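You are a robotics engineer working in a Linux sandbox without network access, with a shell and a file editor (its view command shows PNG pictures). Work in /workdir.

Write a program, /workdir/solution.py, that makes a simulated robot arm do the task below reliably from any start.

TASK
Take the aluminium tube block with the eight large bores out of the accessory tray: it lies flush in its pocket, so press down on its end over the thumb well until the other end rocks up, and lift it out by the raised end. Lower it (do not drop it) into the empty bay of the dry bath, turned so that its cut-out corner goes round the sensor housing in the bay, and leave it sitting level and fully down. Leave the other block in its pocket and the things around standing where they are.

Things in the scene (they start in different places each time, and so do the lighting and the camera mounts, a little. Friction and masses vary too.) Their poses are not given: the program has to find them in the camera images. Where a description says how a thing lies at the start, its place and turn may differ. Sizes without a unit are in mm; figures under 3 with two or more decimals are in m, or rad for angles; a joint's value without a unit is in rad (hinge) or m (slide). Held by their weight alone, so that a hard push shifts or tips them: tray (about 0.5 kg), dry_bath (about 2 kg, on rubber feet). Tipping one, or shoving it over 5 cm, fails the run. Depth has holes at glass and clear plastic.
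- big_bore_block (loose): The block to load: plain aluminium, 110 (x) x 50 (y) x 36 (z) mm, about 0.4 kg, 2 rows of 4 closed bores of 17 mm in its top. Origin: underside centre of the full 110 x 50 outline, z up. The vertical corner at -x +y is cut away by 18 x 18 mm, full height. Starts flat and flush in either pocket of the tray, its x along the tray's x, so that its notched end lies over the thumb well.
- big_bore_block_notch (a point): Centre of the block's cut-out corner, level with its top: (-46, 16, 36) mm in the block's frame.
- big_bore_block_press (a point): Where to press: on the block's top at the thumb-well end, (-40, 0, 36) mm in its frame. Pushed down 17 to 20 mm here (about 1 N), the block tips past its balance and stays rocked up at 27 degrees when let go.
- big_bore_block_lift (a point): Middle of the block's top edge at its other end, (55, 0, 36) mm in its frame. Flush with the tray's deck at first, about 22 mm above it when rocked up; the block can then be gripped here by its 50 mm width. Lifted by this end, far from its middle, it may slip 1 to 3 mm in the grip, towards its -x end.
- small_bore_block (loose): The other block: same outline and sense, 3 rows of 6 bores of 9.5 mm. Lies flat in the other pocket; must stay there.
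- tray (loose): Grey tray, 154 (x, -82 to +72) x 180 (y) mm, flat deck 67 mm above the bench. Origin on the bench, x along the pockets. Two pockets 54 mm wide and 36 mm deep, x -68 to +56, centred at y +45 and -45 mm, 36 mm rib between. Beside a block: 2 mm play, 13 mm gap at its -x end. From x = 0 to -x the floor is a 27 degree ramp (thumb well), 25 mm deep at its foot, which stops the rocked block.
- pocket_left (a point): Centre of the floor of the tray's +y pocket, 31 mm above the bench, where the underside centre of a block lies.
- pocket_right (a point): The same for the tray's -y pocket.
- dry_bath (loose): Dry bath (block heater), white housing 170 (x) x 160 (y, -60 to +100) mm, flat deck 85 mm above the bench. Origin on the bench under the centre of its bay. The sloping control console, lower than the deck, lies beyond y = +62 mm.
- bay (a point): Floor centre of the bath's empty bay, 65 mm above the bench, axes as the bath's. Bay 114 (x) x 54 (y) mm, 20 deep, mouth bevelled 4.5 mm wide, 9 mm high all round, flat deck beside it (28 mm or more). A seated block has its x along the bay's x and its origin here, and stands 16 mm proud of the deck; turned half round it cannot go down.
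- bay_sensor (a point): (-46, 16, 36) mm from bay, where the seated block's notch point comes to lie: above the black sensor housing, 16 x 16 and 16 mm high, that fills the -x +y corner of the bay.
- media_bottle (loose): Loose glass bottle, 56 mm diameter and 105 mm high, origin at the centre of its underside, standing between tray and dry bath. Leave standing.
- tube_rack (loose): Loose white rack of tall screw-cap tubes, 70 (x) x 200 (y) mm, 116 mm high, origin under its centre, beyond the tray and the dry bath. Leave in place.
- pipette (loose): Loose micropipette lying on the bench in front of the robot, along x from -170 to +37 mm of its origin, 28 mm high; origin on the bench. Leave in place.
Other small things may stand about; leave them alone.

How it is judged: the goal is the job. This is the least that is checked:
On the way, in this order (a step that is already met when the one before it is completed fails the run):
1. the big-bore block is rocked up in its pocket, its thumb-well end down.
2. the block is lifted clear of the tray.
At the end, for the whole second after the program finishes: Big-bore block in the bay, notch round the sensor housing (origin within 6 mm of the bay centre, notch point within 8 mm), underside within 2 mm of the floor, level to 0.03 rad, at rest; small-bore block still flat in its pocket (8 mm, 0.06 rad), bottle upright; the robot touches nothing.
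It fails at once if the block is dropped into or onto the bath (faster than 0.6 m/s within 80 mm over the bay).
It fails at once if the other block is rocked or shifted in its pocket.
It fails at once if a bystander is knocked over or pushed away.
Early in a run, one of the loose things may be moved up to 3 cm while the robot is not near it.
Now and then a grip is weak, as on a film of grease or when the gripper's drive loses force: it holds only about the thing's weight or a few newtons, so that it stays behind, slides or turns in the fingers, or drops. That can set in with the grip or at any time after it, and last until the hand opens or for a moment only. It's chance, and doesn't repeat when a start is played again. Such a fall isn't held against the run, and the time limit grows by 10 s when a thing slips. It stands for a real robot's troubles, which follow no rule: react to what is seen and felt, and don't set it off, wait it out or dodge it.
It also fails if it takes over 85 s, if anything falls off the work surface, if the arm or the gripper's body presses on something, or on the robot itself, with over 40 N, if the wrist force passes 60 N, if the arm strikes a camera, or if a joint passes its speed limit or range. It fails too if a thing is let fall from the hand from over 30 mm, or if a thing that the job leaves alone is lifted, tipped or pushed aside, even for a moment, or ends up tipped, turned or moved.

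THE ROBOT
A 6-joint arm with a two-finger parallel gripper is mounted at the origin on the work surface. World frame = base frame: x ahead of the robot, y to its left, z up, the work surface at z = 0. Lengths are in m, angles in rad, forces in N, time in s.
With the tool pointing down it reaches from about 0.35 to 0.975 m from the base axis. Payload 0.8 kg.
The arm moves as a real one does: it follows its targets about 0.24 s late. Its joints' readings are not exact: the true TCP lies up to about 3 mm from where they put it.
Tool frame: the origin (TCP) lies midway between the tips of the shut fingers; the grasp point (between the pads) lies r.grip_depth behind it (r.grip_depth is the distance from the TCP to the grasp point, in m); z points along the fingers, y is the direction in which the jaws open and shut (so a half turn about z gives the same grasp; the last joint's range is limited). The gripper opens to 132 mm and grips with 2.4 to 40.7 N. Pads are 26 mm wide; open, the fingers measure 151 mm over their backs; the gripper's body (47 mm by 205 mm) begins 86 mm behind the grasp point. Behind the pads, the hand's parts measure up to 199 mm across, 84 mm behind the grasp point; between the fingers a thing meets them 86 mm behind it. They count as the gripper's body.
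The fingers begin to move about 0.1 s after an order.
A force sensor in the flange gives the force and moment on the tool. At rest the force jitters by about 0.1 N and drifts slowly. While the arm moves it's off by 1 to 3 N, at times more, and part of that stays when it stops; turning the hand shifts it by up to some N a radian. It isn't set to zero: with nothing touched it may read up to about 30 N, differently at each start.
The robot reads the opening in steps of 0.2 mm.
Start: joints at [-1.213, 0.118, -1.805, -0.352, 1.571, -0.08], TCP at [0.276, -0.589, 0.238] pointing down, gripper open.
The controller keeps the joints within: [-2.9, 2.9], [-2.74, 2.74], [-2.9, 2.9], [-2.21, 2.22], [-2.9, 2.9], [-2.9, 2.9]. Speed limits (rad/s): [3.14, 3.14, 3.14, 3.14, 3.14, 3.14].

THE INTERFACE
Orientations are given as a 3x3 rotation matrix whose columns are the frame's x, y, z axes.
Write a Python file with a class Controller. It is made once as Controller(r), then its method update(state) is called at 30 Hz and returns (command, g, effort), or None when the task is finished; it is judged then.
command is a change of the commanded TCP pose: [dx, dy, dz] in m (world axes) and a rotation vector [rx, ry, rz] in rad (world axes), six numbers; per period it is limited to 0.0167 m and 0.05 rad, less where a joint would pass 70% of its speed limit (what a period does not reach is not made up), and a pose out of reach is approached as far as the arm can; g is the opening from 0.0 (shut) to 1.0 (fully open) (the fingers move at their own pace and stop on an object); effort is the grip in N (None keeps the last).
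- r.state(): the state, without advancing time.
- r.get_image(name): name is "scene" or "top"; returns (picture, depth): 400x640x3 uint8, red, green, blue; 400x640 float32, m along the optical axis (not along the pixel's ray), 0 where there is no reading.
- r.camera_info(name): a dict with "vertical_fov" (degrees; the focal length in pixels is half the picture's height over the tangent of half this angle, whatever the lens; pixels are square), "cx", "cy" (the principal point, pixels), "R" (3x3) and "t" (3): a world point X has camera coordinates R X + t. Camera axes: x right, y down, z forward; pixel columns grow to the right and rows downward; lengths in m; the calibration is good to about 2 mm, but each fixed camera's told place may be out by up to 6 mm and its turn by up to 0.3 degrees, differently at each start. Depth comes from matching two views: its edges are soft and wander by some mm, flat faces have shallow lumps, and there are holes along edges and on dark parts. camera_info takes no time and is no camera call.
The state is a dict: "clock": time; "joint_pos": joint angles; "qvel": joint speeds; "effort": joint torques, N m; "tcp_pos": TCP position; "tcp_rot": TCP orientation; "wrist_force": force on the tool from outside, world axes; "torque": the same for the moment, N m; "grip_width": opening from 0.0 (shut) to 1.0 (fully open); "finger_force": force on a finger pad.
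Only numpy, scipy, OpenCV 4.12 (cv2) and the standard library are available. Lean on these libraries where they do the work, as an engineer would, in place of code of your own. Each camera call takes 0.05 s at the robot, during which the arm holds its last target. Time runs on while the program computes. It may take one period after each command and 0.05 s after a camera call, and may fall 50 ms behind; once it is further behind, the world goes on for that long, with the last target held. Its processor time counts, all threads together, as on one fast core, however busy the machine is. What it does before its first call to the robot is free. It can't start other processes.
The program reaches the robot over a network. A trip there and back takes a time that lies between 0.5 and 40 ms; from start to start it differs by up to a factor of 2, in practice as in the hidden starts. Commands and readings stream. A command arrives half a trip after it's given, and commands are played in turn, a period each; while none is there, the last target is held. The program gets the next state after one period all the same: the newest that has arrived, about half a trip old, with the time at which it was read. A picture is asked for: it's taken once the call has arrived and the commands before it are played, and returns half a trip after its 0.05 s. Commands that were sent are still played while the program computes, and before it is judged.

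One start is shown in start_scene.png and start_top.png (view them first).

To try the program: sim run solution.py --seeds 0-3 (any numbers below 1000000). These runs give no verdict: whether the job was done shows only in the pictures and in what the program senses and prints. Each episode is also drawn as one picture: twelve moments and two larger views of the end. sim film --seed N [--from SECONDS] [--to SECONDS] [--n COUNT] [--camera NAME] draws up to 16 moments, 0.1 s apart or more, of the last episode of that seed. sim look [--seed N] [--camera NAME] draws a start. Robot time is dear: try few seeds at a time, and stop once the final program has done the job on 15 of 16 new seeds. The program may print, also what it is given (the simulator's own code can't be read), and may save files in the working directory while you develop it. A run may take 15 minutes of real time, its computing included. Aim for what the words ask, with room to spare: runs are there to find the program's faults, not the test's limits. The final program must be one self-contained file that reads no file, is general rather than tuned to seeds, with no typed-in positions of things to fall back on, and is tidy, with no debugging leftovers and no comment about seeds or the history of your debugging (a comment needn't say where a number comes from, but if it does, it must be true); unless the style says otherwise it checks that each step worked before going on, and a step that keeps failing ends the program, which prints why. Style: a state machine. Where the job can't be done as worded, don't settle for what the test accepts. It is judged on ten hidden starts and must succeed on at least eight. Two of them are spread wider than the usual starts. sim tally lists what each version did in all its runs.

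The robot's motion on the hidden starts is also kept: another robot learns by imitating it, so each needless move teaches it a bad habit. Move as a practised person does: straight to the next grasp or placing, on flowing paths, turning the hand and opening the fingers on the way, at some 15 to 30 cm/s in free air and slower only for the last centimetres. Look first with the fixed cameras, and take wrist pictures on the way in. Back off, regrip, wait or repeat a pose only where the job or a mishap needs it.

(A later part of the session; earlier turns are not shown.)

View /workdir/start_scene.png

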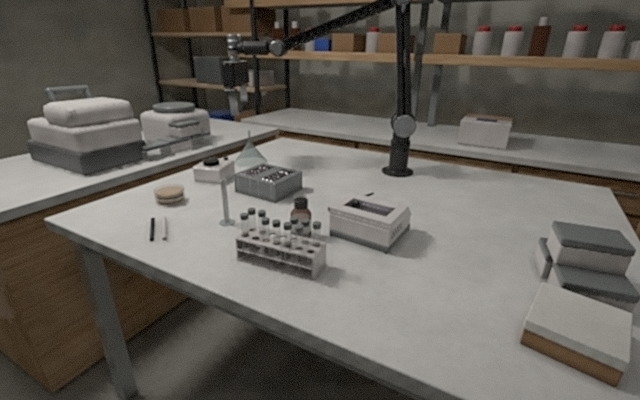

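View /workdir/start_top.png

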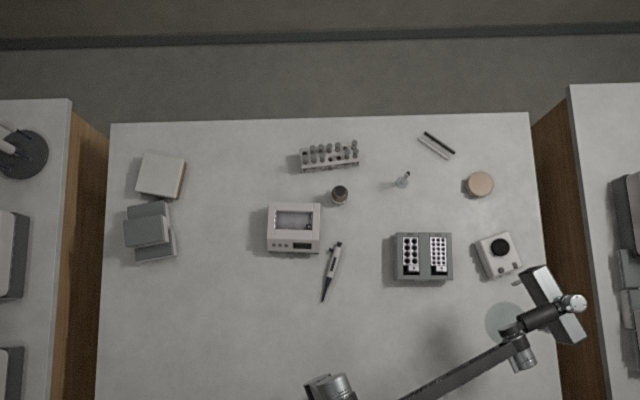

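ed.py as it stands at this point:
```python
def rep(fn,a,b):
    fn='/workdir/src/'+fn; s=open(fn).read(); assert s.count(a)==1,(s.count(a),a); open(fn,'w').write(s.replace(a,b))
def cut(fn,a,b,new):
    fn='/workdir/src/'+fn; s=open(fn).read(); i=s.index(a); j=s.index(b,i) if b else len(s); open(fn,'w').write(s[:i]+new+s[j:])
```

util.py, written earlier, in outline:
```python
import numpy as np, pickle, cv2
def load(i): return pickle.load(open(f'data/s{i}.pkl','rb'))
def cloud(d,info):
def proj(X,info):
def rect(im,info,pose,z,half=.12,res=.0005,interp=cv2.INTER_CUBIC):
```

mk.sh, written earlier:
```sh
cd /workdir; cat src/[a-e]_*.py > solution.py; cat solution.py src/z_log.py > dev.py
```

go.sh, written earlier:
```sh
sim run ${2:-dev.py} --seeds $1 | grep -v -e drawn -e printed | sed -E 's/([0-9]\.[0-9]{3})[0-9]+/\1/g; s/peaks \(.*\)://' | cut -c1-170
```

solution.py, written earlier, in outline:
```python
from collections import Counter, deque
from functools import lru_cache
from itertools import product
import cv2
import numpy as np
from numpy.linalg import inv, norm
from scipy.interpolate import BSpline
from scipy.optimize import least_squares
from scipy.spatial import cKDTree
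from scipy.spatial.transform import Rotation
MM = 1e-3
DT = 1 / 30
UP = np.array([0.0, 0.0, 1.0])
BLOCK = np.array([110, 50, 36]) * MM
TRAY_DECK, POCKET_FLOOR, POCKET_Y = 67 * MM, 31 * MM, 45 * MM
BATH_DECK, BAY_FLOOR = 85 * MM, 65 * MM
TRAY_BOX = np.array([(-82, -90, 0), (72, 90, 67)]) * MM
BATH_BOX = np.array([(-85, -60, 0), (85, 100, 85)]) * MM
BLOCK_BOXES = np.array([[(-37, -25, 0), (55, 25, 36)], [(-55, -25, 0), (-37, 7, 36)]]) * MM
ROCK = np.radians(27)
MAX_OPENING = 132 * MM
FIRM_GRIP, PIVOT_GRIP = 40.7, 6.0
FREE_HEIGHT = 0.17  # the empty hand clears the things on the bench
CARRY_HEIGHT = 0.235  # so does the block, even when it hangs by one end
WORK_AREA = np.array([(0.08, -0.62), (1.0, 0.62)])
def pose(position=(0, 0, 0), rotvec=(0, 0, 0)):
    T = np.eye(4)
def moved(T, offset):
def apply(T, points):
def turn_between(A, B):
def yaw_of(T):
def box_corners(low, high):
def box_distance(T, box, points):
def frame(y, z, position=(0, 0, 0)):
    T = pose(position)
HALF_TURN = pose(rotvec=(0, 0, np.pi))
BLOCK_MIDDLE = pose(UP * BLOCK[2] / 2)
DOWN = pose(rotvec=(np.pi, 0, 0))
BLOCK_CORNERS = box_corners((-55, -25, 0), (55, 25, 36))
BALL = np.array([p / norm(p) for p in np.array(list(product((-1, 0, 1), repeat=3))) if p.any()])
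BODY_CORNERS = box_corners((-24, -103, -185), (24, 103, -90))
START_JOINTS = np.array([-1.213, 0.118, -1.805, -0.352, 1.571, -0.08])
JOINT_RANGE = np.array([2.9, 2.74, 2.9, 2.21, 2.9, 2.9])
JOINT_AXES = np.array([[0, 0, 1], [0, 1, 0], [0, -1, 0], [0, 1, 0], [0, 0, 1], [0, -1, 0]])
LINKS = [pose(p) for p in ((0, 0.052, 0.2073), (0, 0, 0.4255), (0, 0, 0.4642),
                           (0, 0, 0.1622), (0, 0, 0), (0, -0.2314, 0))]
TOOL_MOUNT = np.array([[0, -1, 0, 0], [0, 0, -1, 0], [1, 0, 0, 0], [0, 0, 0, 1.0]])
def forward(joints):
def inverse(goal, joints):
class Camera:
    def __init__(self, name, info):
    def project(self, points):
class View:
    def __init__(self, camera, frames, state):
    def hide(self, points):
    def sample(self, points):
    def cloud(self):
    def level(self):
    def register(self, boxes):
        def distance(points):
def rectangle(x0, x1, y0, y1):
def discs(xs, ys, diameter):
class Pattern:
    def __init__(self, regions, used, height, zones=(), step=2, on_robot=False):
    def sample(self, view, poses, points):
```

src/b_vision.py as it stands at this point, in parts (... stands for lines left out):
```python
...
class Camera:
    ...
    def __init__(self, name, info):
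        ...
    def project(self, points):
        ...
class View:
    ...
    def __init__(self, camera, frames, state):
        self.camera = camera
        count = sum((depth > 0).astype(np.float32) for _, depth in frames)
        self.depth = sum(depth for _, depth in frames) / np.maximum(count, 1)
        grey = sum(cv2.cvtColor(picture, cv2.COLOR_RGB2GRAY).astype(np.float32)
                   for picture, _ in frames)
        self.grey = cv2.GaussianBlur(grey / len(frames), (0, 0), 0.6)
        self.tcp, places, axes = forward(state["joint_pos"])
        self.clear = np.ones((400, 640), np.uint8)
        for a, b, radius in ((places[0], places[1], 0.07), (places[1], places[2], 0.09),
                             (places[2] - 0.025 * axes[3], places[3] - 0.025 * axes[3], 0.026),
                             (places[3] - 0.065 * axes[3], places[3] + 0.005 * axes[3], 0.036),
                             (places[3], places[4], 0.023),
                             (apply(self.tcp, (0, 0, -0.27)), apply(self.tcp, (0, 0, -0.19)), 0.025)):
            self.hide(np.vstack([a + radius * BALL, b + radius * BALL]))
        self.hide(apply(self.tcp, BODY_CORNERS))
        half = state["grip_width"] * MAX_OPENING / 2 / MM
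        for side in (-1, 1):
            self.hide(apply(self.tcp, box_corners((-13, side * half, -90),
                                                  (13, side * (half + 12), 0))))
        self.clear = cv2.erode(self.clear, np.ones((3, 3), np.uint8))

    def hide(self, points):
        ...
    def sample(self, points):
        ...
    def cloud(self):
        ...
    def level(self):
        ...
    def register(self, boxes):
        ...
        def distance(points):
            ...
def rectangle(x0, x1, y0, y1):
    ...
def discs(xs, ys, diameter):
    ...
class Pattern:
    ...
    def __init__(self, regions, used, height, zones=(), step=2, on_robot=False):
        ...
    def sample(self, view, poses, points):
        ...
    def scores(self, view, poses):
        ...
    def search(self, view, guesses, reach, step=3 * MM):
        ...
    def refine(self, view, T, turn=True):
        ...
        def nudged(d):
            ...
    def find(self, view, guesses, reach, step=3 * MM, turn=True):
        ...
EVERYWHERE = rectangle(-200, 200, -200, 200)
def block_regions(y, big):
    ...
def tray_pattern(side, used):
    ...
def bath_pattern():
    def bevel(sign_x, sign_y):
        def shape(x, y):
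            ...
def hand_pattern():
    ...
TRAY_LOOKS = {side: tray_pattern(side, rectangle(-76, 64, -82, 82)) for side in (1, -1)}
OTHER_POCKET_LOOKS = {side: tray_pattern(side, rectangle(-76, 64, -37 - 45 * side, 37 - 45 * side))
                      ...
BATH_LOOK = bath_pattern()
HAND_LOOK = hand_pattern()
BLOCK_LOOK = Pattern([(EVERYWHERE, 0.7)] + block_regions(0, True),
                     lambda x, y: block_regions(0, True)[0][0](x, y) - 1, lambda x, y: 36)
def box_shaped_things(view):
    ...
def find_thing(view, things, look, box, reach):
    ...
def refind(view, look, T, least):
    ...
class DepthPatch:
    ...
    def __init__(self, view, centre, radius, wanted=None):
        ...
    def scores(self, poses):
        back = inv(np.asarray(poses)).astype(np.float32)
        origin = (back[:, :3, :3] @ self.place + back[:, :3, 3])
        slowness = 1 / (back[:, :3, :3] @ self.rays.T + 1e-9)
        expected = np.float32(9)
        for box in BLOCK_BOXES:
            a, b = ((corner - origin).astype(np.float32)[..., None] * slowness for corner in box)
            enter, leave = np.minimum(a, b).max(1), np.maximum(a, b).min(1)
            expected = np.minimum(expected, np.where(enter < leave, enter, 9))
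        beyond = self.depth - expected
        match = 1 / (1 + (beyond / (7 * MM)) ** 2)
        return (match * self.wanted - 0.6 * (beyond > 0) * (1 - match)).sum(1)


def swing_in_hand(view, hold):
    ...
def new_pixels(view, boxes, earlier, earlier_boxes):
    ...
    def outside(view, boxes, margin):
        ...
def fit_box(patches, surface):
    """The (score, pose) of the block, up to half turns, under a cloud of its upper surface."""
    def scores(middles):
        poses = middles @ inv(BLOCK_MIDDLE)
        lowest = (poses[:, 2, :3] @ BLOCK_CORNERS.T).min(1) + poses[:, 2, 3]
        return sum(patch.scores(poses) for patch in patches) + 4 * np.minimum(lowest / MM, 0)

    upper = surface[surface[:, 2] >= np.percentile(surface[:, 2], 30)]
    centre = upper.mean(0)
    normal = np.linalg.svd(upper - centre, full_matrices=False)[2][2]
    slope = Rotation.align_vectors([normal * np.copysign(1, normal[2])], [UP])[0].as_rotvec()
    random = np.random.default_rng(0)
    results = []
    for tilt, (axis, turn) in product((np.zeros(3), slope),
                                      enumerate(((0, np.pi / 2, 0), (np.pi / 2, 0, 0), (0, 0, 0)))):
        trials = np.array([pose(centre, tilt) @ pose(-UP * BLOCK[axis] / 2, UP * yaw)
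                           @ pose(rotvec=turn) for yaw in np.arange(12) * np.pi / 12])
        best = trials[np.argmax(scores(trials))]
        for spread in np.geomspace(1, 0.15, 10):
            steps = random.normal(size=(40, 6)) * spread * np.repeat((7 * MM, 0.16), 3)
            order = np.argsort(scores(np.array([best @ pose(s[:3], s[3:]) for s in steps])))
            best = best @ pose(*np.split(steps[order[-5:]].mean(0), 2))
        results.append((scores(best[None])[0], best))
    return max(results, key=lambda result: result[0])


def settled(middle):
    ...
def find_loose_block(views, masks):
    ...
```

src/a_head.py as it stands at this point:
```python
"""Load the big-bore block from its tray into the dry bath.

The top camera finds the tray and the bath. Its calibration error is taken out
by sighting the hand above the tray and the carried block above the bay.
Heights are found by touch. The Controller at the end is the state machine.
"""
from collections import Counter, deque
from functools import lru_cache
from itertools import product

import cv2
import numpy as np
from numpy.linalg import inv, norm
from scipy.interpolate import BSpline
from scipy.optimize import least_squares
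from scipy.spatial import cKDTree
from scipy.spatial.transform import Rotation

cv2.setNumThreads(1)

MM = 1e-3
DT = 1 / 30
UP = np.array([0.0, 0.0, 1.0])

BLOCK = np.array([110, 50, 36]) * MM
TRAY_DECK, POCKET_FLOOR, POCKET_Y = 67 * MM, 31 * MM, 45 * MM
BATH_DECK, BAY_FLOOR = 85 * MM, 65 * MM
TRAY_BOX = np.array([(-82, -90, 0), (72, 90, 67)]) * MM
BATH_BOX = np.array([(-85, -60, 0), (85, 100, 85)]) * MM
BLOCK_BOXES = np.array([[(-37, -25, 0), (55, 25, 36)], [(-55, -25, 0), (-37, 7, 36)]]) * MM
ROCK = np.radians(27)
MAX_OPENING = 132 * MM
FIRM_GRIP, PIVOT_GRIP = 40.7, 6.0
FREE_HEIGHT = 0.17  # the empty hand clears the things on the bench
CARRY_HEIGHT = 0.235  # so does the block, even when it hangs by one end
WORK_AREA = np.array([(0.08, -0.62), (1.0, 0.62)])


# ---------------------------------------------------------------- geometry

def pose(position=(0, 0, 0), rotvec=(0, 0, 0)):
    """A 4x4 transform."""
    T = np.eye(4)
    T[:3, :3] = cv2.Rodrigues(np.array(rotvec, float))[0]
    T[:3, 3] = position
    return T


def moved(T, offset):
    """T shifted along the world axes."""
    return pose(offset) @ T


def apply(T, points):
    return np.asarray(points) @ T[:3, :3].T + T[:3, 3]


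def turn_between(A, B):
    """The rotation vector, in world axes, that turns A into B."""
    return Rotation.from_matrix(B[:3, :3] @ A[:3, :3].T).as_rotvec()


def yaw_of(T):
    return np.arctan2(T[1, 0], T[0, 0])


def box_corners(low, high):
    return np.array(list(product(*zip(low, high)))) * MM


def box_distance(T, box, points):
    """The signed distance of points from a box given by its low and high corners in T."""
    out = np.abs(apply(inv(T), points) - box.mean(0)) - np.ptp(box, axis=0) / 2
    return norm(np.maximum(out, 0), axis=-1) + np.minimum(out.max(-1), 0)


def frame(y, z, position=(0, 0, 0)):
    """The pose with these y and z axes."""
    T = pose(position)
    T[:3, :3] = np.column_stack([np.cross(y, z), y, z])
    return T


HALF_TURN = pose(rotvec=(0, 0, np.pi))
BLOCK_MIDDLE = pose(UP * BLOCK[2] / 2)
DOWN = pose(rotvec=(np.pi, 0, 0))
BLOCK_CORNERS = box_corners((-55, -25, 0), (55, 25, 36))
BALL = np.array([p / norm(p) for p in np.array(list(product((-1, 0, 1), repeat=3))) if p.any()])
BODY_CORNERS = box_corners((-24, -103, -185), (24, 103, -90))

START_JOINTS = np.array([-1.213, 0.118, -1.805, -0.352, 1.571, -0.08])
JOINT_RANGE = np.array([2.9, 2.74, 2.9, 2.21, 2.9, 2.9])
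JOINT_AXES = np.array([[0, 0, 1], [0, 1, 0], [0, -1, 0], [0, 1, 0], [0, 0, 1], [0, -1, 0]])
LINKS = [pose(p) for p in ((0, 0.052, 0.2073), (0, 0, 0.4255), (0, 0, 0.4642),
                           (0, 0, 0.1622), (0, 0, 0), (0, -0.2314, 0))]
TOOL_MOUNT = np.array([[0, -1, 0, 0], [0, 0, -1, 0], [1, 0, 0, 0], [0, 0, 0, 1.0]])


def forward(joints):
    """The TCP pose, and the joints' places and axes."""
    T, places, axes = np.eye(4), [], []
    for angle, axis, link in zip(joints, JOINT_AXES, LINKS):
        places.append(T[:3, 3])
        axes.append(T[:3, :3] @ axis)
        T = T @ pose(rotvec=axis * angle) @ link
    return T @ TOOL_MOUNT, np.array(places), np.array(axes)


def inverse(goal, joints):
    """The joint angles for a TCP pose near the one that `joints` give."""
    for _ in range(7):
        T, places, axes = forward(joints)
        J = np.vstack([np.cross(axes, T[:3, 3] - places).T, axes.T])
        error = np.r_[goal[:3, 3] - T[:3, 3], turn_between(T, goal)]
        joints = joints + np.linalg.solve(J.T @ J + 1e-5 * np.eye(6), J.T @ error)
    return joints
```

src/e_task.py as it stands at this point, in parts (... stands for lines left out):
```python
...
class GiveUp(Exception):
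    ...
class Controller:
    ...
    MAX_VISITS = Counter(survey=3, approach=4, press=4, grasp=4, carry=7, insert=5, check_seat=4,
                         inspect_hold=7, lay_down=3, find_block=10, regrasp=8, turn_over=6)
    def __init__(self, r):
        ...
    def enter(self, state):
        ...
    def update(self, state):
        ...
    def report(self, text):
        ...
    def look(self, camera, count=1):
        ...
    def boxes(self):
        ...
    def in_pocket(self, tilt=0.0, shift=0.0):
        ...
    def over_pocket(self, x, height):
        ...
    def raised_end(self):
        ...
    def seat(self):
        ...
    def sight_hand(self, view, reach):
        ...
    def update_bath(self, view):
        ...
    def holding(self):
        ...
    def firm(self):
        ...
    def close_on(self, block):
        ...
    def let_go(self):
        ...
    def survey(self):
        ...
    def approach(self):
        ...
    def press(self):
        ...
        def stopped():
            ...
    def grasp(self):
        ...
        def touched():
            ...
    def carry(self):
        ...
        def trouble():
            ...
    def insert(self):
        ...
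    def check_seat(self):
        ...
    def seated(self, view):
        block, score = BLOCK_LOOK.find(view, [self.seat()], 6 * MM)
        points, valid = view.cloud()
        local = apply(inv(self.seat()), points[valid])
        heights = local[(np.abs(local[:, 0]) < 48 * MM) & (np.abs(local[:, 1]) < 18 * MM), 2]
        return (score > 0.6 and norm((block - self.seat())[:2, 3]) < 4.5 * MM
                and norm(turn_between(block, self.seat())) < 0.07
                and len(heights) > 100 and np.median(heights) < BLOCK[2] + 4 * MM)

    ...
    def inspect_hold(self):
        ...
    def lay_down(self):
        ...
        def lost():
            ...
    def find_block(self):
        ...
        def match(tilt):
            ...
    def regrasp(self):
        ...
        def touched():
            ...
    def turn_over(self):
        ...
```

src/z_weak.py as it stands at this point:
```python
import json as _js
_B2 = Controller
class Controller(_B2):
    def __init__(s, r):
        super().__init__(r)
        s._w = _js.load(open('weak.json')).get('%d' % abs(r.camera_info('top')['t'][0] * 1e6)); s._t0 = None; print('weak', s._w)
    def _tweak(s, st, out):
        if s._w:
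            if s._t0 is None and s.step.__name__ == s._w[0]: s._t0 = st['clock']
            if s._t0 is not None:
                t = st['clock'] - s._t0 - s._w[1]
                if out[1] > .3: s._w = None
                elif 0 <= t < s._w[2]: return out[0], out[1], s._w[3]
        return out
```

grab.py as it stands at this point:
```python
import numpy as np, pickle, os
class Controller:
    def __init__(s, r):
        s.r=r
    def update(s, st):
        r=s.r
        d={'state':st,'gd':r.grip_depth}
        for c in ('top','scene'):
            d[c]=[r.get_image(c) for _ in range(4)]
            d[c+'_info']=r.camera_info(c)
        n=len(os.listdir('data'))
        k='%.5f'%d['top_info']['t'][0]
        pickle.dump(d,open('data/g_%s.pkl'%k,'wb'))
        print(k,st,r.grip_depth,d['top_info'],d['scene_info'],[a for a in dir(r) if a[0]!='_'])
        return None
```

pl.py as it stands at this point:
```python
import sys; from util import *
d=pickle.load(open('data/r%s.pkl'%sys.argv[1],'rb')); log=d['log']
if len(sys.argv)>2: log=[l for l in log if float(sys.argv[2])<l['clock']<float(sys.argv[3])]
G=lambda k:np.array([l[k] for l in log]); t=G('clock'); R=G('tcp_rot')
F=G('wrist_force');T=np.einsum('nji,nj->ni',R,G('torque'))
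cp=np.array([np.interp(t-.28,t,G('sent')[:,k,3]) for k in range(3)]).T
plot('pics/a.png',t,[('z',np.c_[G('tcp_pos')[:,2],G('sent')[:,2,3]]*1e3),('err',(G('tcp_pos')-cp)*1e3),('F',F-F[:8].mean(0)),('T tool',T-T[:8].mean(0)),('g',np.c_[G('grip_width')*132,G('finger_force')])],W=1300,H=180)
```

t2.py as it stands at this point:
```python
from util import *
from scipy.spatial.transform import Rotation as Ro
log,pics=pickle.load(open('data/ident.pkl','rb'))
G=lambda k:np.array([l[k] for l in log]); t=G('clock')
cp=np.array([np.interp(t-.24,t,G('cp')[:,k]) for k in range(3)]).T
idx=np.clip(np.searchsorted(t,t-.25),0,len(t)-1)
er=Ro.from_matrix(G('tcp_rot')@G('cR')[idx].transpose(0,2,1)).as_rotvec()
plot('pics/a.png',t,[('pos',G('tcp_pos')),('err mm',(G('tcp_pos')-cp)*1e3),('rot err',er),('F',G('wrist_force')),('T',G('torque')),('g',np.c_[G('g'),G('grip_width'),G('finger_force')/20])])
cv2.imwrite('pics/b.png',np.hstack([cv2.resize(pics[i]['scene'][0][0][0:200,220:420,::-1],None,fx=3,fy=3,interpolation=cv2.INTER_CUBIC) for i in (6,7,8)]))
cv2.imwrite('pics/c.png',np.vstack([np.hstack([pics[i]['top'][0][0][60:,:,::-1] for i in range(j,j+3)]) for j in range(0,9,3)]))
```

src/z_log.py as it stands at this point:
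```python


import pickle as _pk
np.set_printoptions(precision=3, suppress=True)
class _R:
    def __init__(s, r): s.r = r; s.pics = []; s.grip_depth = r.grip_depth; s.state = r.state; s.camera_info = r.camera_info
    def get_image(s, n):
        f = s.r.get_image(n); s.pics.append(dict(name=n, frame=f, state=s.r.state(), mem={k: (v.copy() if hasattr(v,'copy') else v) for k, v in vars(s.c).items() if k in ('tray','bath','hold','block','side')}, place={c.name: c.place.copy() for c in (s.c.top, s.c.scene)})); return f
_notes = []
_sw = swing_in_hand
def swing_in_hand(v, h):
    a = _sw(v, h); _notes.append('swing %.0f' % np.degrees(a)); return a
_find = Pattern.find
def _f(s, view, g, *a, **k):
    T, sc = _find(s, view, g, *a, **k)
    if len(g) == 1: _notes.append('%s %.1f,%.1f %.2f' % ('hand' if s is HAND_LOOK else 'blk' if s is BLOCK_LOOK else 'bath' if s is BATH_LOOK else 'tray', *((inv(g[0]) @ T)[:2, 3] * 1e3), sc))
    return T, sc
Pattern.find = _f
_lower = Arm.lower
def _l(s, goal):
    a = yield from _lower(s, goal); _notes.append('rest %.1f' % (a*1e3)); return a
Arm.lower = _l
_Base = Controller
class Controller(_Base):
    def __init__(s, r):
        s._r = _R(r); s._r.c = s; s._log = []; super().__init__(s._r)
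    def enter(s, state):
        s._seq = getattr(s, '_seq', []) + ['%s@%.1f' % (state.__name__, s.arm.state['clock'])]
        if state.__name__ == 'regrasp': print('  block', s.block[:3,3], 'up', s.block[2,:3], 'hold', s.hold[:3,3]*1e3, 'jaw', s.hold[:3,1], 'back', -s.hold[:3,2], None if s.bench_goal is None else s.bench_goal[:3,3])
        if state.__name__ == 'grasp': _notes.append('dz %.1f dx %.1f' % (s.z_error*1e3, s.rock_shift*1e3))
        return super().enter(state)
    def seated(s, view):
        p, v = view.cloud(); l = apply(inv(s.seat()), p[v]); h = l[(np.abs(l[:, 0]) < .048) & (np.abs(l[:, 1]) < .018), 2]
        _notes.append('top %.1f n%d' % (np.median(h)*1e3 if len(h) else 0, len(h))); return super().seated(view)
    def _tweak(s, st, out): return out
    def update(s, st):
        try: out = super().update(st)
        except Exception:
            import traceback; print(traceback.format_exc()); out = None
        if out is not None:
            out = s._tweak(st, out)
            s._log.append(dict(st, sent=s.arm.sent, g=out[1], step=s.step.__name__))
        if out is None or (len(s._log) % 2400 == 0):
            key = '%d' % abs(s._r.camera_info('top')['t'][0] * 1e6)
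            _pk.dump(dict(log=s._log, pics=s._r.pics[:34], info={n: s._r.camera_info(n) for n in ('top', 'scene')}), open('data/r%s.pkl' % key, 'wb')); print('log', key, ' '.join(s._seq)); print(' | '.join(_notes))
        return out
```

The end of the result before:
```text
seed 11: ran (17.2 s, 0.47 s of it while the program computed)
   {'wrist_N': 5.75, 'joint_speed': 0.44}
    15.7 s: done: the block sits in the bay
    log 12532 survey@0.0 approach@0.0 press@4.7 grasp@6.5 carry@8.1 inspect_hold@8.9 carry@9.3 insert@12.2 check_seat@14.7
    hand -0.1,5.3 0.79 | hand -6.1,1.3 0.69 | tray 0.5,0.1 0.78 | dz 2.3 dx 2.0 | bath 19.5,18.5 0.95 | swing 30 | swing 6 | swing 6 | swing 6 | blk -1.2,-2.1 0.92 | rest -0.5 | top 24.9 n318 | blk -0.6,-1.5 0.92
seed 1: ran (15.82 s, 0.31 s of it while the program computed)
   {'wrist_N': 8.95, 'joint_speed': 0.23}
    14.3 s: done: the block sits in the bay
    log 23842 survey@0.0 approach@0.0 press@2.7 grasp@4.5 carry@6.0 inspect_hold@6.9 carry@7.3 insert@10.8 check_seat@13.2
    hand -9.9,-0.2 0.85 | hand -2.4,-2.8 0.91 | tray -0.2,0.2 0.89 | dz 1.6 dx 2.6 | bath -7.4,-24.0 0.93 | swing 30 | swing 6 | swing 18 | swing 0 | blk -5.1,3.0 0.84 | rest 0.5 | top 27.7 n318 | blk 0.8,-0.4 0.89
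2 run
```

```bash
cd /workdir; cat > t12.py <<'E'
import os; os.environ['OPENBLAS_NUM_THREADS']='1'
import pickle,time
from solution import *
np.set_printoptions(precision=0,suppress=True,linewidth=200)
for k in ('12532','23842'):
    d=pickle.load(open(f'data/r{k}.pkl','rb'))
    for p in d['pics'][3:]:
        c=Camera(p['name'],d['info'][p['name']]);c.place=p['place'][p['name']];st=p['state']
        if p['name']!='scene': continue
        r=[];s=[]
        for age in np.arange(-.02,.13,.02):
            v=View(c,[p['frame']],dict(st,joint_pos=st['joint_pos']-age*st['qvel']));h=p['mem']['hold']
            r.append(DepthPatch(v,v.tcp[:3,3]-.03*UP,.09).scores([v.tcp@inv(h)])[0]);s.append(np.degrees(swing_in_hand(v,h)))
        print(k,'%.3f'%st['clock'],np.array(r),np.array(s))
    v=View(c,[q['frame'] for q in d['pics'][-2:]],st);P,m=v.cloud();l=apply(inv(p['mem']['bath']),P[m])*1e3
    for y in (-20,-12,0): print(np.array([np.mean(l[(abs(l[:,0]-x)<4)&(abs(l[:,1]-y)<4),2])-65 for x in range(-72,70,8)]))
E
python3 t12.py 2>&1 | grep -v -i -e warn -e ret
```

```text
12532 9.033 [-10.   1.  21.  51.  54.  23.   5.  -7.] [54. 30. 12.  6.  0.  0.  6.  0.]
12532 9.417 [53. 52. 50. 50. 50. 53. 53. 50.] [6. 6. 6. 0. 0. 0. 6. 6.]
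12532 9.500 [40. 41. 42. 43. 43. 44. 44. 44.] [6. 6. 6. 6. 6. 6. 6. 6.]
12532 11.417 [  3.  16.  33.  59.  49.  22.  -6. -15.] [12.  6.  0.  0.  0.  6. 12. 18.]
[20. 21. 23. 28. 35. 30. 20. 17. 23. 19. 24. 27. 24. 29. 24. 21. 23. 21.]
[19. 19. 21. 29. 34. 30. 21. 25. 23. 23. 23. 25. 21. 25. 23. 23. 25. 21.]
[21. 22. 18. 25. 28. 25. 21. 27. 28. 26. 29. 32. 28. 31. 31. 31. 31. 25.]
23842 7.025 [-15.  -9.   4.  27.  30.  24.  12.  12.] [60. 30. 24. 12.  0.  6.  6.  0.]
23842 7.408 [16. 19. 23. 27. 29. 34. 36. 38.] [6. 6. 6. 6. 0. 0. 0. 0.]
23842 7.492 [16. 23. 25. 26. 29. 30. 29. 28.] [12. 18. 12. 12.  0.  0.  0.  0.]
23842 9.833 [23. 53. 84. 76. 95. 85. 75. 53.] [ 6.  0.  0.  0.  0. 12. 12. 18.]
[21. 20. 26. 36. 37. 28. 22. 24. 25. 26. 29. 27. 24. 29. 26. 24. 28. 24.]
[23. 22. 24. 37. 37. 33. 28. 30. 30. 24. 32. 27. 20. 26. 24. 19. 26. 22.]
[24. 23. 18. 27. 33. 27. 26. 30. 30. 28. 30. 32. 25. 30. 31. 27. 28. 22.]
```

```bash
cd /workdir; python3 - <<'E'
from ed import *
f='b_vision.py'
rep(f,'forward(state["joint_pos"])','forward(state["joint_pos"] - PICTURE_AGE * state["qvel"])')
rep('a_head.py',"FREE_HEIGHT =","PICTURE_AGE = 0.055  # by which a picture is older than the state read just after it\nBORE_SINK = 9 * MM  # by which the bores lower the block's top in a depth picture\nFREE_HEIGHT =")
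rep(f,"""        for box in BLOCK_BOXES:
""","""        into_bores = origin[:, 2:] > 0.7 * norm(origin, axis=1, keepdims=True)
        for box, sink in zip(BLOCK_BOXES, (BORE_SINK * into_bores, 0)):
""")
rep(f,"enter < leave, enter, 9","enter < leave, enter + sink, 9")
cut(f,"    for tilt, (axis, turn) in product","        best = trials",'''    lies = ((0, (0, np.pi / 2, 0)), (1, (np.pi / 2, 0, 0)), (2, (0, 0, 0)), (2, (np.pi, 0, 0)))
    for tilt, (axis, turn) in product((np.zeros(3), slope), lies):
        trials = np.array([pose(centre, tilt) @ pose(-UP * BLOCK[axis] / 2, UP * yaw)
                           @ pose(rotvec=turn) for yaw in np.arange(24) * np.pi / 12])
''')
rep('e_task.py',"BLOCK[2] + 4 * MM","BLOCK[2] - BORE_SINK + 6 * MM")
f='z_weak.py'
rep(f,"    def _tweak","""    def update(s, st):
        if s._w and len(s._w) > 4 and s._t0 is not None and st['finger_force'] > .5: st = dict(st, finger_force=40.7)
        return super().update(st)
    def _tweak""")
E
sh mk.sh; echo '{"2662":["carry",0,99,2.4,1],"35046":["carry",1.0,99,2.4],"10093":["carry",1.5,0.2,2.4,1]}' > weak.json; sh go.sh 3,9 weak.py
```

```text
seed 3: ran (31.74 s, 1.48 s of it while the program computed)
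   {'wrist_N': 8.03, 'joint_speed': 0.3}
    weak ['carry', 0, 99, 2.4, 1]
    7.6 s: the block has left the hand
    9.8 s: the block is not to be seen
    12.1 s: the block is not to be seen
    14.2 s: the block is not to be seen
    16.5 s: the block is not to be seen
    18.7 s: the block is not to be seen
    20.9 s: the block is not to be seen
    23.1 s: the block is not to be seen
    25.4 s: the block is not to be seen
    27.6 s: the block is not to be seen
    29.8 s: the block is not to be seen
    29.8 s: giving up: the step 'find_block' was tried 10 times
    log 2662 survey@0.0 approach@0.0 press@3.3 grasp@5.1 carry@6.6 inspect_hold@7.5 find_block@7.6 find_block@9.8 find_block@12.1 find_block@14.2 find_block@16.5 find_block@18.7 find_block@20.9 find_block@23.1 find_block@25.4 find_block@27.6 find_block@29.8
    hand 2.6,-2.1 0.85 | hand -4.1,-0.6 0.87 | tray 0.3,0.2 0.90 | dz 1.7 dx 2.1 | bath 1.2,-22.2 0.91 | swing 72 | tray -7.6,-2.8 0.90 | top -2.4 n312 | blk -12.2,-8.2 0.03 | bath 0.0,0.0 0.91 | blk 7.3,5.9 0.24 | blk 2.2,2.7 -0.10 | tray -0.0,0.1 0.90 | top -4.5 n307 | blk -12.2,-8.2 0.03 | bath 0.0,0.0 0.91 | blk 7.4,5.9 0.22 | blk 3.1,2.4 -0.11 | tray -0.1,0.0 0.89 | top -2.9 n310 | blk -12.3,-8.2 0.03 | bath 0.0,0.0 0.91 | blk 7.2,5.8 0.24 | blk 2.3,2.6 -0.09 | tray -0.0,0.0 0.90 | top -3.5 n311 | blk -12.2,-8.2 0.03 | bath 0.0,0.0 0.91 | blk 7.3,5.9 0.22 | blk 2.9,2.6 -0.10 | tray -0.1,0.0 0.89 | top -1.0 n310 | blk -12.2,-8.2 0.03 | bath 0.0,0.0 0.91 | blk 7.2,5.8 0.24 | blk 2.4,2.4 -0.10 | tray -0.0,0.0 0.90 | top -2.7 n318 | blk -12.2,-8.3 0.04 | bath 0.0,0.0 0.91 | blk 7.4,5.9 0.22 | blk 3.1,2.2 -0.12 | tray -0.0,0.0 0.89 | top -4.1 n310 | blk -12.2,-8.2 0.03 | bath 0.0,0.0 0.91 | blk 7.2,5.7 0.24 | blk 2.4,2.3 -0.10 | tray -0.0,0.0 0.89 | top -2.8 n309 | blk -12.2,-8.2 0.03 | bath 0.0,0.0 0.91 | blk 7.5,6.0 0.22 | blk 3.2,2.2 -0.11 | tray -0.0,0.0 0.89 | top -2.8 n310 | blk -12.2,-8.2 0.03 | bath 0.0,0.0 0.91 | blk 7.3,5.9 0.24 | blk 2.3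,2.6 -0.10 | tray 0.0,0.0 0.89 | top -2.1 n316 | blk -12.2,-8.1 0.03 | bath 0.0,0.0 0.91 | blk 7.5,6.1 0.22 | blk 3.2,2.3 -0.11
seed 9: ran (45.4 s, 1.56 s of it while the program computed)
   {'wrist_N': 8.02, 'joint_speed': 0.42}
    weak ['carry', 1.5, 0.2, 2.4, 1]
    9.4 s: the block slips in the hand
      block [0.529 0.297 0.   ] up [0. 0. 1.] hold [12.     0.    29.902] jaw [ 0. -1.  0.] back [ 0.454 -0.     0.891] None
    22.0 s: the block has left the hand
      block [0.518 0.294 0.   ] up [-0.  0.  1.] hold [12.     0.    29.902] jaw [ 0. -1.  0.] back [ 0.454 -0.     0.891] None
    30.3 s: the block has left the hand
      block [0.495 0.298 0.   ] up [ 0. -0.  1.] hold [12.     0.    29.902] jaw [ 0. -1.  0.] back [ 0.454 -0.     0.891] None
    43.9 s: done: the block sits in the bay
    log 10093 survey@0.0 approach@0.0 press@3.0 grasp@4.9 carry@6.4 inspect_hold@9.0 lay_down@9.4 find_block@14.6 regrasp@17.2 carry@21.6 inspect_hold@22.0 find_block@22.0 regrasp@25.3 carry@29.7 inspect_hold@30.3 find_block@30.3 regrasp@33.2 carry@37.7 insert@40.5 check_seat@42.9
    hand 0.2,-8.2 0.88 | hand -1.6,-1.0 0.83 | tray -0.0,-0.2 0.82 | dz 1.6 dx 1.1 | bath -2.8,-20.0 0.95 | swing 6 | swing 72 | swing 78 | tray -0.4,-0.5 0.86 | top 4.1 n298 | blk 7.0,-2.7 0.18 | bath -0.0,0.0 0.95 | blk -0.3,1.2 -0.01 | blk 1.5,1.2 -0.12 | tray -0.5,-0.4 0.87 | top 3.0 n295 | blk 7.2,-2.7 0.20 | bath 0.1,0.0 0.95 | blk 0.5,2.0 0.05 | blk 1.4,1.9 -0.08 | tray -0.4,-0.5 0.85 | top 3.5 n298 | blk 7.0,-2.7 0.19 | bath -0.0,0.0 0.95 | blk 0.4,1.8 0.03 | blk 1.5,1.8 -0.10 | swing 6 | swing 0 | blk 0.4,2.4 0.89 | rest 0.6 | top 26.3 n284 | blk -1.5,-0.9 0.79
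2 run
```

```bash
cd /workdir; sed -i "s/print(' | '.join(_notes))/print(' | '.join(_notes[:8] + _notes[8:][-6:]))/" src/z_log.py; cp data/r2662.pkl keep/p2662.pkl; python3 pl.py 10093 8 32; cat > fi.py <<'E'
import sys; from util import *
d=pickle.load(open('data/r%s.pkl'%sys.argv[1],'rb'));X=np.array(eval(sys.argv[2]));o=[]
for i in eval(sys.argv[3]):
    p=d['pics'][i];u,v=proj(X,d['info'][p['name']]);im=cv2.resize(cv2.getRectSubPix(p['frame'][0],(100,100),(int(u)+.5,int(v)+.5))[...,::-1],(380,380),interpolation=cv2.INTER_CUBIC);cv2.putText(im,'%d t=%.1f'%(i,p['state']['clock']),(4,14),0,.5,(0,0,255));o.append(im)
cv2.imwrite('pics/c.png',np.clip(np.hstack(o)*1.3,0,255).astype(np.uint8))
E
python3 fi.py 2662 .56,-.15,.07 5,6,9
```

View /workdir/pics/c.png

View /workdir/pics/a.png

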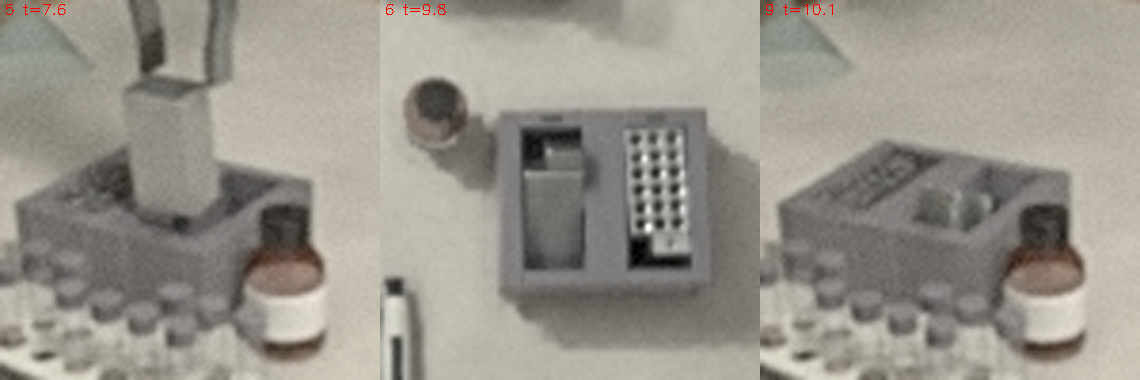

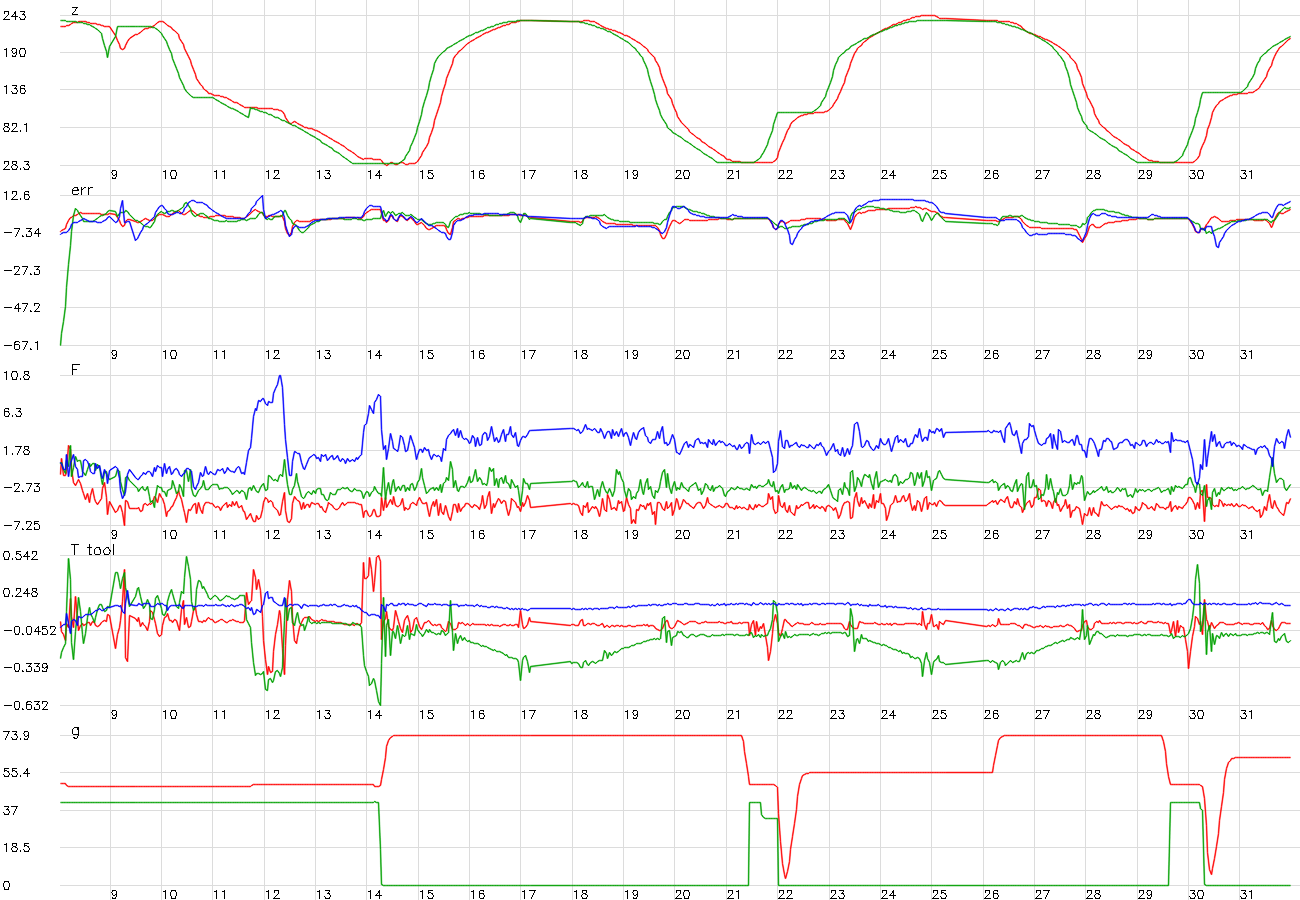

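```bash
cd /workdir; cat > tr.py <<'E'
import sys,pickle,numpy as np
np.set_printoptions(precision=1,suppress=True,linewidth=160)
L=pickle.load(open(f'data/r{sys.argv[1]}.pkl','rb'))['log'];f0=None
for l in [l for l in L if float(sys.argv[2])<l['clock']<float(sys.argv[3])][::int(sys.argv[4])]:
    f0=l['wrist_force'] if f0 is None else f0
    print('%.2f'%l['clock'],l['sent'][:3,3]*1e3,l['tcp_pos']*1e3,l['wrist_force']-f0,'w %.1f ff %.1f'%(l['grip_width']*132,l['finger_force']))
E
python3 tr.py 10093 21.3 22.1 1; echo; python3 tr.py 10093 29.85 30.4 1; sim film --seed 9 --from 29.6 --to 30.7 --n 6
```

```text
21.32 [523.1 307.2  31.5] [523.2 307.2  32.3] [0. 0. 0.] w 70.7 ff 0.0
21.36 [523.1 307.2  31.5] [523.2 307.2  32.2] [-0.  -0.   0.1] w 65.7 ff 0.0
21.39 [523.1 307.2  31.5] [523.2 307.1  32.1] [-0.2  0.   0.4] w 59.8 ff 0.0
21.43 [523.1 307.2  31.5] [523.2 307.2  32.1] [-0.2 -0.   0.3] w 53.3 ff 0.0
21.46 [523.1 307.2  31.5] [523.4 307.4  32.3] [ 0.4 -0.1 -0.8] w 49.3 ff 40.7
21.49 [523.1 307.2  31.5] [523.4 307.4  32.3] [-0.1  0.6  1.4] w 49.3 ff 40.7
21.52 [523.1 307.2  31.5] [523.4 307.4  32.3] [-0.2  0.2  0.3] w 49.3 ff 40.7
21.56 [523.1 307.2  32.7] [523.4 307.3  32.3] [0.4 0.3 0.2] w 49.3 ff 40.7
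21.59 [523.1 307.2  34.1] [523.4 307.4  32.3] [0.  0.1 0.3] w 49.3 ff 40.7
21.62 [523.1 307.2  36.3] [523.4 307.3  32.3] [0.4 0.5 0.4] w 49.3 ff 40.7
21.66 [523.1 307.2  39.2] [523.4 307.4  32.3] [0.3 0.4 0.2] w 49.3 ff 40.7
21.69 [523.1 307.2  42.6] [523.4 307.4  32.3] [0.2 0.3 0.3] w 49.3 ff 34.6
21.73 [523.1 307.2  46.8] [523.4 307.4  32.3] [0.1 0.3 0.6] w 49.3 ff 33.3
21.76 [523.1 307.2  51.7] [523.4 307.3  32.3] [0.4 0.6 0.3] w 49.3 ff 33.0
21.79 [523.1 307.2  57.2] [523.3 307.3  32.3] [0.5 0.7 0.6] w 49.3 ff 32.9
21.82 [523.1 307.2  63.4] [523.  307.1  32.4] [1.7 1.1 0.6] w 49.3 ff 32.9
21.86 [523.1 307.2  70.2] [521.8 306.4  32.4] [ 1.   0.5 -0.5] w 49.3 ff 32.9
21.89 [523.1 307.2  77.7] [520.1 305.7  32.6] [ 1.4  0.4 -1.4] w 49.3 ff 32.9
21.93 [523.1 307.2  85.9] [518.2 305.2  33.1] [-0.1  0.9 -3.2] w 49.3 ff 32.9
21.96 [523.1 307.2  94.8] [517.5 304.2  35.5] [-0.7 -0.3 -3. ] w 49.0 ff 32.9
21.99 [523.1 307.2 104.1] [517.8 303.4  39.7] [-0.4 -0.2 -2.1] w 47.8 ff 32.6
22.02 [523.1 307.2 104.1] [520.3 302.7  46.9] [ 1.5 -0.6  0.5] w 35.2 ff 0.0
22.06 [523.1 307.2 104.1] [521.6 303.3  54.1] [0.2 0.2 1.9] w 21.5 ff 0.0
22.09 [523.1 307.2 104.1] [521.6 303.   60. ] [ 0.1  0.5 -0.1] w 10.7 ff 0.0

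29.88 [511.4 304.1  42.6] [511.7 304.2  32.3] [0. 0. 0.] w 49.3 ff 40.7
29.91 [511.4 304.1  46.8] [511.7 304.2  32.3] [ 0.2  0.1 -0.1] w 49.3 ff 40.7
29.94 [511.4 304.1  51.7] [511.7 304.3  32.3] [ 0.5  0.5 -0.2] w 49.3 ff 40.7
29.98 [511.4 304.1  57.2] [511.6 304.3  32.3] [0.8 0.4 0. ] w 49.3 ff 40.7
30.01 [511.4 304.1  63.4] [511.3 304.   32.3] [ 1.3  1.2 -0.3] w 49.3 ff 40.7
30.04 [511.4 304.1  70.2] [510.  303.3  32.5] [ 1.2  1.3 -1.3] w 49.3 ff 40.7
30.07 [511.4 304.1  77.7] [508.2 302.6  32.6] [ 0.9  0.6 -2.3] w 49.3 ff 40.7
30.11 [511.4 304.1  85.9] [506.4 302.   33.3] [ 0.5  0.2 -4.1] w 49.3 ff 40.6
30.14 [511.4 304.1  94.8] [504.8 301.8  34.7] [-0.1 -0.5 -4.9] w 49.3 ff 40.6
30.18 [511.4 304.1 104.1] [503.8 301.7  37.7] [ 0.6  0.8 -5.2] w 49.3 ff 40.6
30.21 [511.4 304.1 113.4] [504.1 300.9  42.6] [-0.   0.4 -4.4] w 49.3 ff 40.7
30.24 [511.4 304.1 122.7] [505.8 299.   49.6] [ 2.  -0.6 -2.9] w 49.0 ff 37.6
30.27 [511.4 304.1 132.1] [506.1 298.5  55.7] [ 2.1 -0.9 -3.4] w 48.4 ff 36.9
30.31 [511.4 304.1 132.1] [506.  298.9  61.4] [-1.7  0.4  0.2] w 42.9 ff 0.0
30.34 [511.4 304.1 132.1] [508.3 296.2  70.5] [ 2.9 -2.2 -3.1] w 29.1 ff 0.0
30.38 [511.4 304.1 132.1] [509.  296.9  78.6] [ 1.3 -1.5 -2.1] w 15.8 ff 0.0
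picture: /workdir/pics/part_0_9.png
```

View /workdir/pics/part_0_9.png

```bash
cd /workdir; sim tally; python3 - <<'E'
import pickle,glob,numpy as np
for f in sorted(glob.glob('data/r*.pkl')):
    d=pickle.load(open(f,'rb'));L=[l for l in d['log'] if l['step']=='carry' and l['grip_width']>.3]
    if len(L)>50:
        h=d['pics'][-1]['mem']['hold'];L=L[-60:];print(f,np.unique(np.round([l['grip_width']*132 for l in L],1)),np.round([min(l['finger_force'] for l in L)],1),np.round(h[:3,3]*1e3,1),'corner depth %.1f'%(36-h[2,3]*1e3+5.9))
E
python3 tr.py 10093 37.9 38.4 2
```

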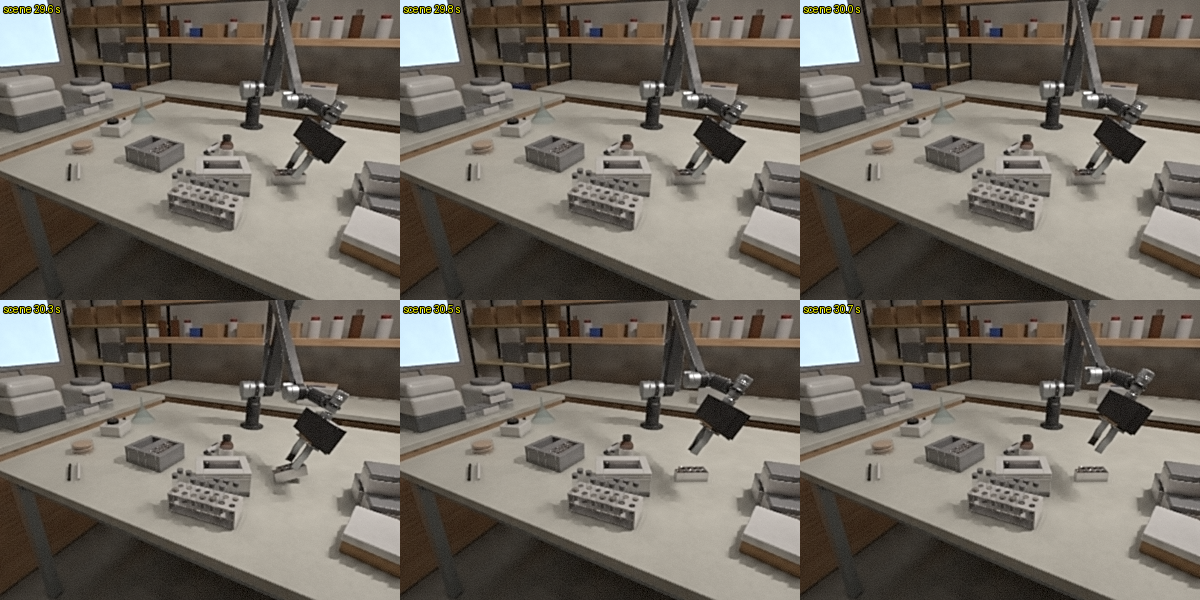

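```text
version 1, grab.py: 8 runs, on seeds 0-7; peak wrist force 1 N, highest fall 0 mm, largest shift of a thing to be left alone 0 mm
version 2, ident.py: 1 runs, on seeds 2; peak wrist force 2 N, highest fall 0 mm, largest shift of a thing to be left alone 0 mm
version 3, dev.py: 2 runs, on seeds 0-1; peak wrist force 16 N, highest fall 1 mm, largest shift of a thing to be left alone 10 mm
version 4, dev.py: 7 runs, on seeds 1-7; peak wrist force 10 N, highest fall 0 mm, largest shift of a thing to be left alone 1 mm
version 5, dev.py: 8 runs, on seeds 3-4,8-13; peak wrist force 17 N, highest fall 0 mm, largest shift of a thing to be left alone 17 mm
version 6, weak.py: 3 runs, on seeds 3-4,9; peak wrist force 25 N, highest fall 18 mm, largest shift of a thing to be left alone 70 mm
version 7, dev.py: 2 runs, on seeds 1,11; peak wrist force 9 N, highest fall 0 mm, largest shift of a thing to be left alone 2 mm
version 8, weak.py: 2 runs, on seeds 3,9; peak wrist force 8 N, highest fall 15 mm, largest shift of a thing to be left alone 10 mm
The program as it stands hasn't run.
data/r10093.pkl [49.3] [40.6] [11.9  0.  30.7] corner depth 11.2
data/r11270.pkl [49.5] [40.6] [28.2  0.5 29. ] corner depth 12.9
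data/r12532.pkl [49.3] [40.7] [24.5  0.  30.1] corner depth 11.8
data/r23842.pkl [49.3] [40.7] [26.3  0.  29.6] corner depth 12.3
data/r28422.pkl [49.5] [40.7] [24.3  2.1 28.9] corner depth 13.0
data/r35046.pkl [48.2 48.8 49.  49.2 49.3 49.5 49.7 49.9] [1.6] [27.4  0.  29.1] corner depth 12.8
data/r39050.pkl [49.5] [40.7] [28.5  0.5 29.1] corner depth 12.8
data/r8919.pkl [49.5] [40.4] [27.5 -0.2 28.6] corner depth 13.3
data/r9650.pkl [49.5] [40.7] [31.4  1.5 29. ] corner depth 12.9
37.92 [488.9 308.   57.2] [489.2 308.1  32.3] [0. 0. 0.] w 49.3 ff 40.7
37.98 [488.9 308.   70.2] [487.4 307.   32.4] [ 0.1 -0.1 -0.8] w 49.3 ff 40.7
38.05 [488.9 308.   85.9] [483.7 305.7  33.3] [-0.3 -0.7 -3.7] w 49.3 ff 40.6
38.12 [488.9 308.  104.1] [481.3 305.1  37.9] [-1.4 -0.8 -5.5] w 49.3 ff 40.6
38.18 [488.9 308.  122.7] [482.  303.6  48.5] [-0.5  0.6 -3.7] w 49.3 ff 40.6
38.25 [488.9 308.  141.4] [481.2 303.   59.6] [ 0.1  0.1 -3.9] w 49.3 ff 40.6
38.32 [488.9 308.  160.1] [480.4 302.2  72.6] [-0.4 -0.5 -3.8] w 49.3 ff 40.6
38.38 [488.9 308.  178.7] [481.1 302.1  88.7] [-0.2  0.2 -2.2] w 49.3 ff 40.6
```

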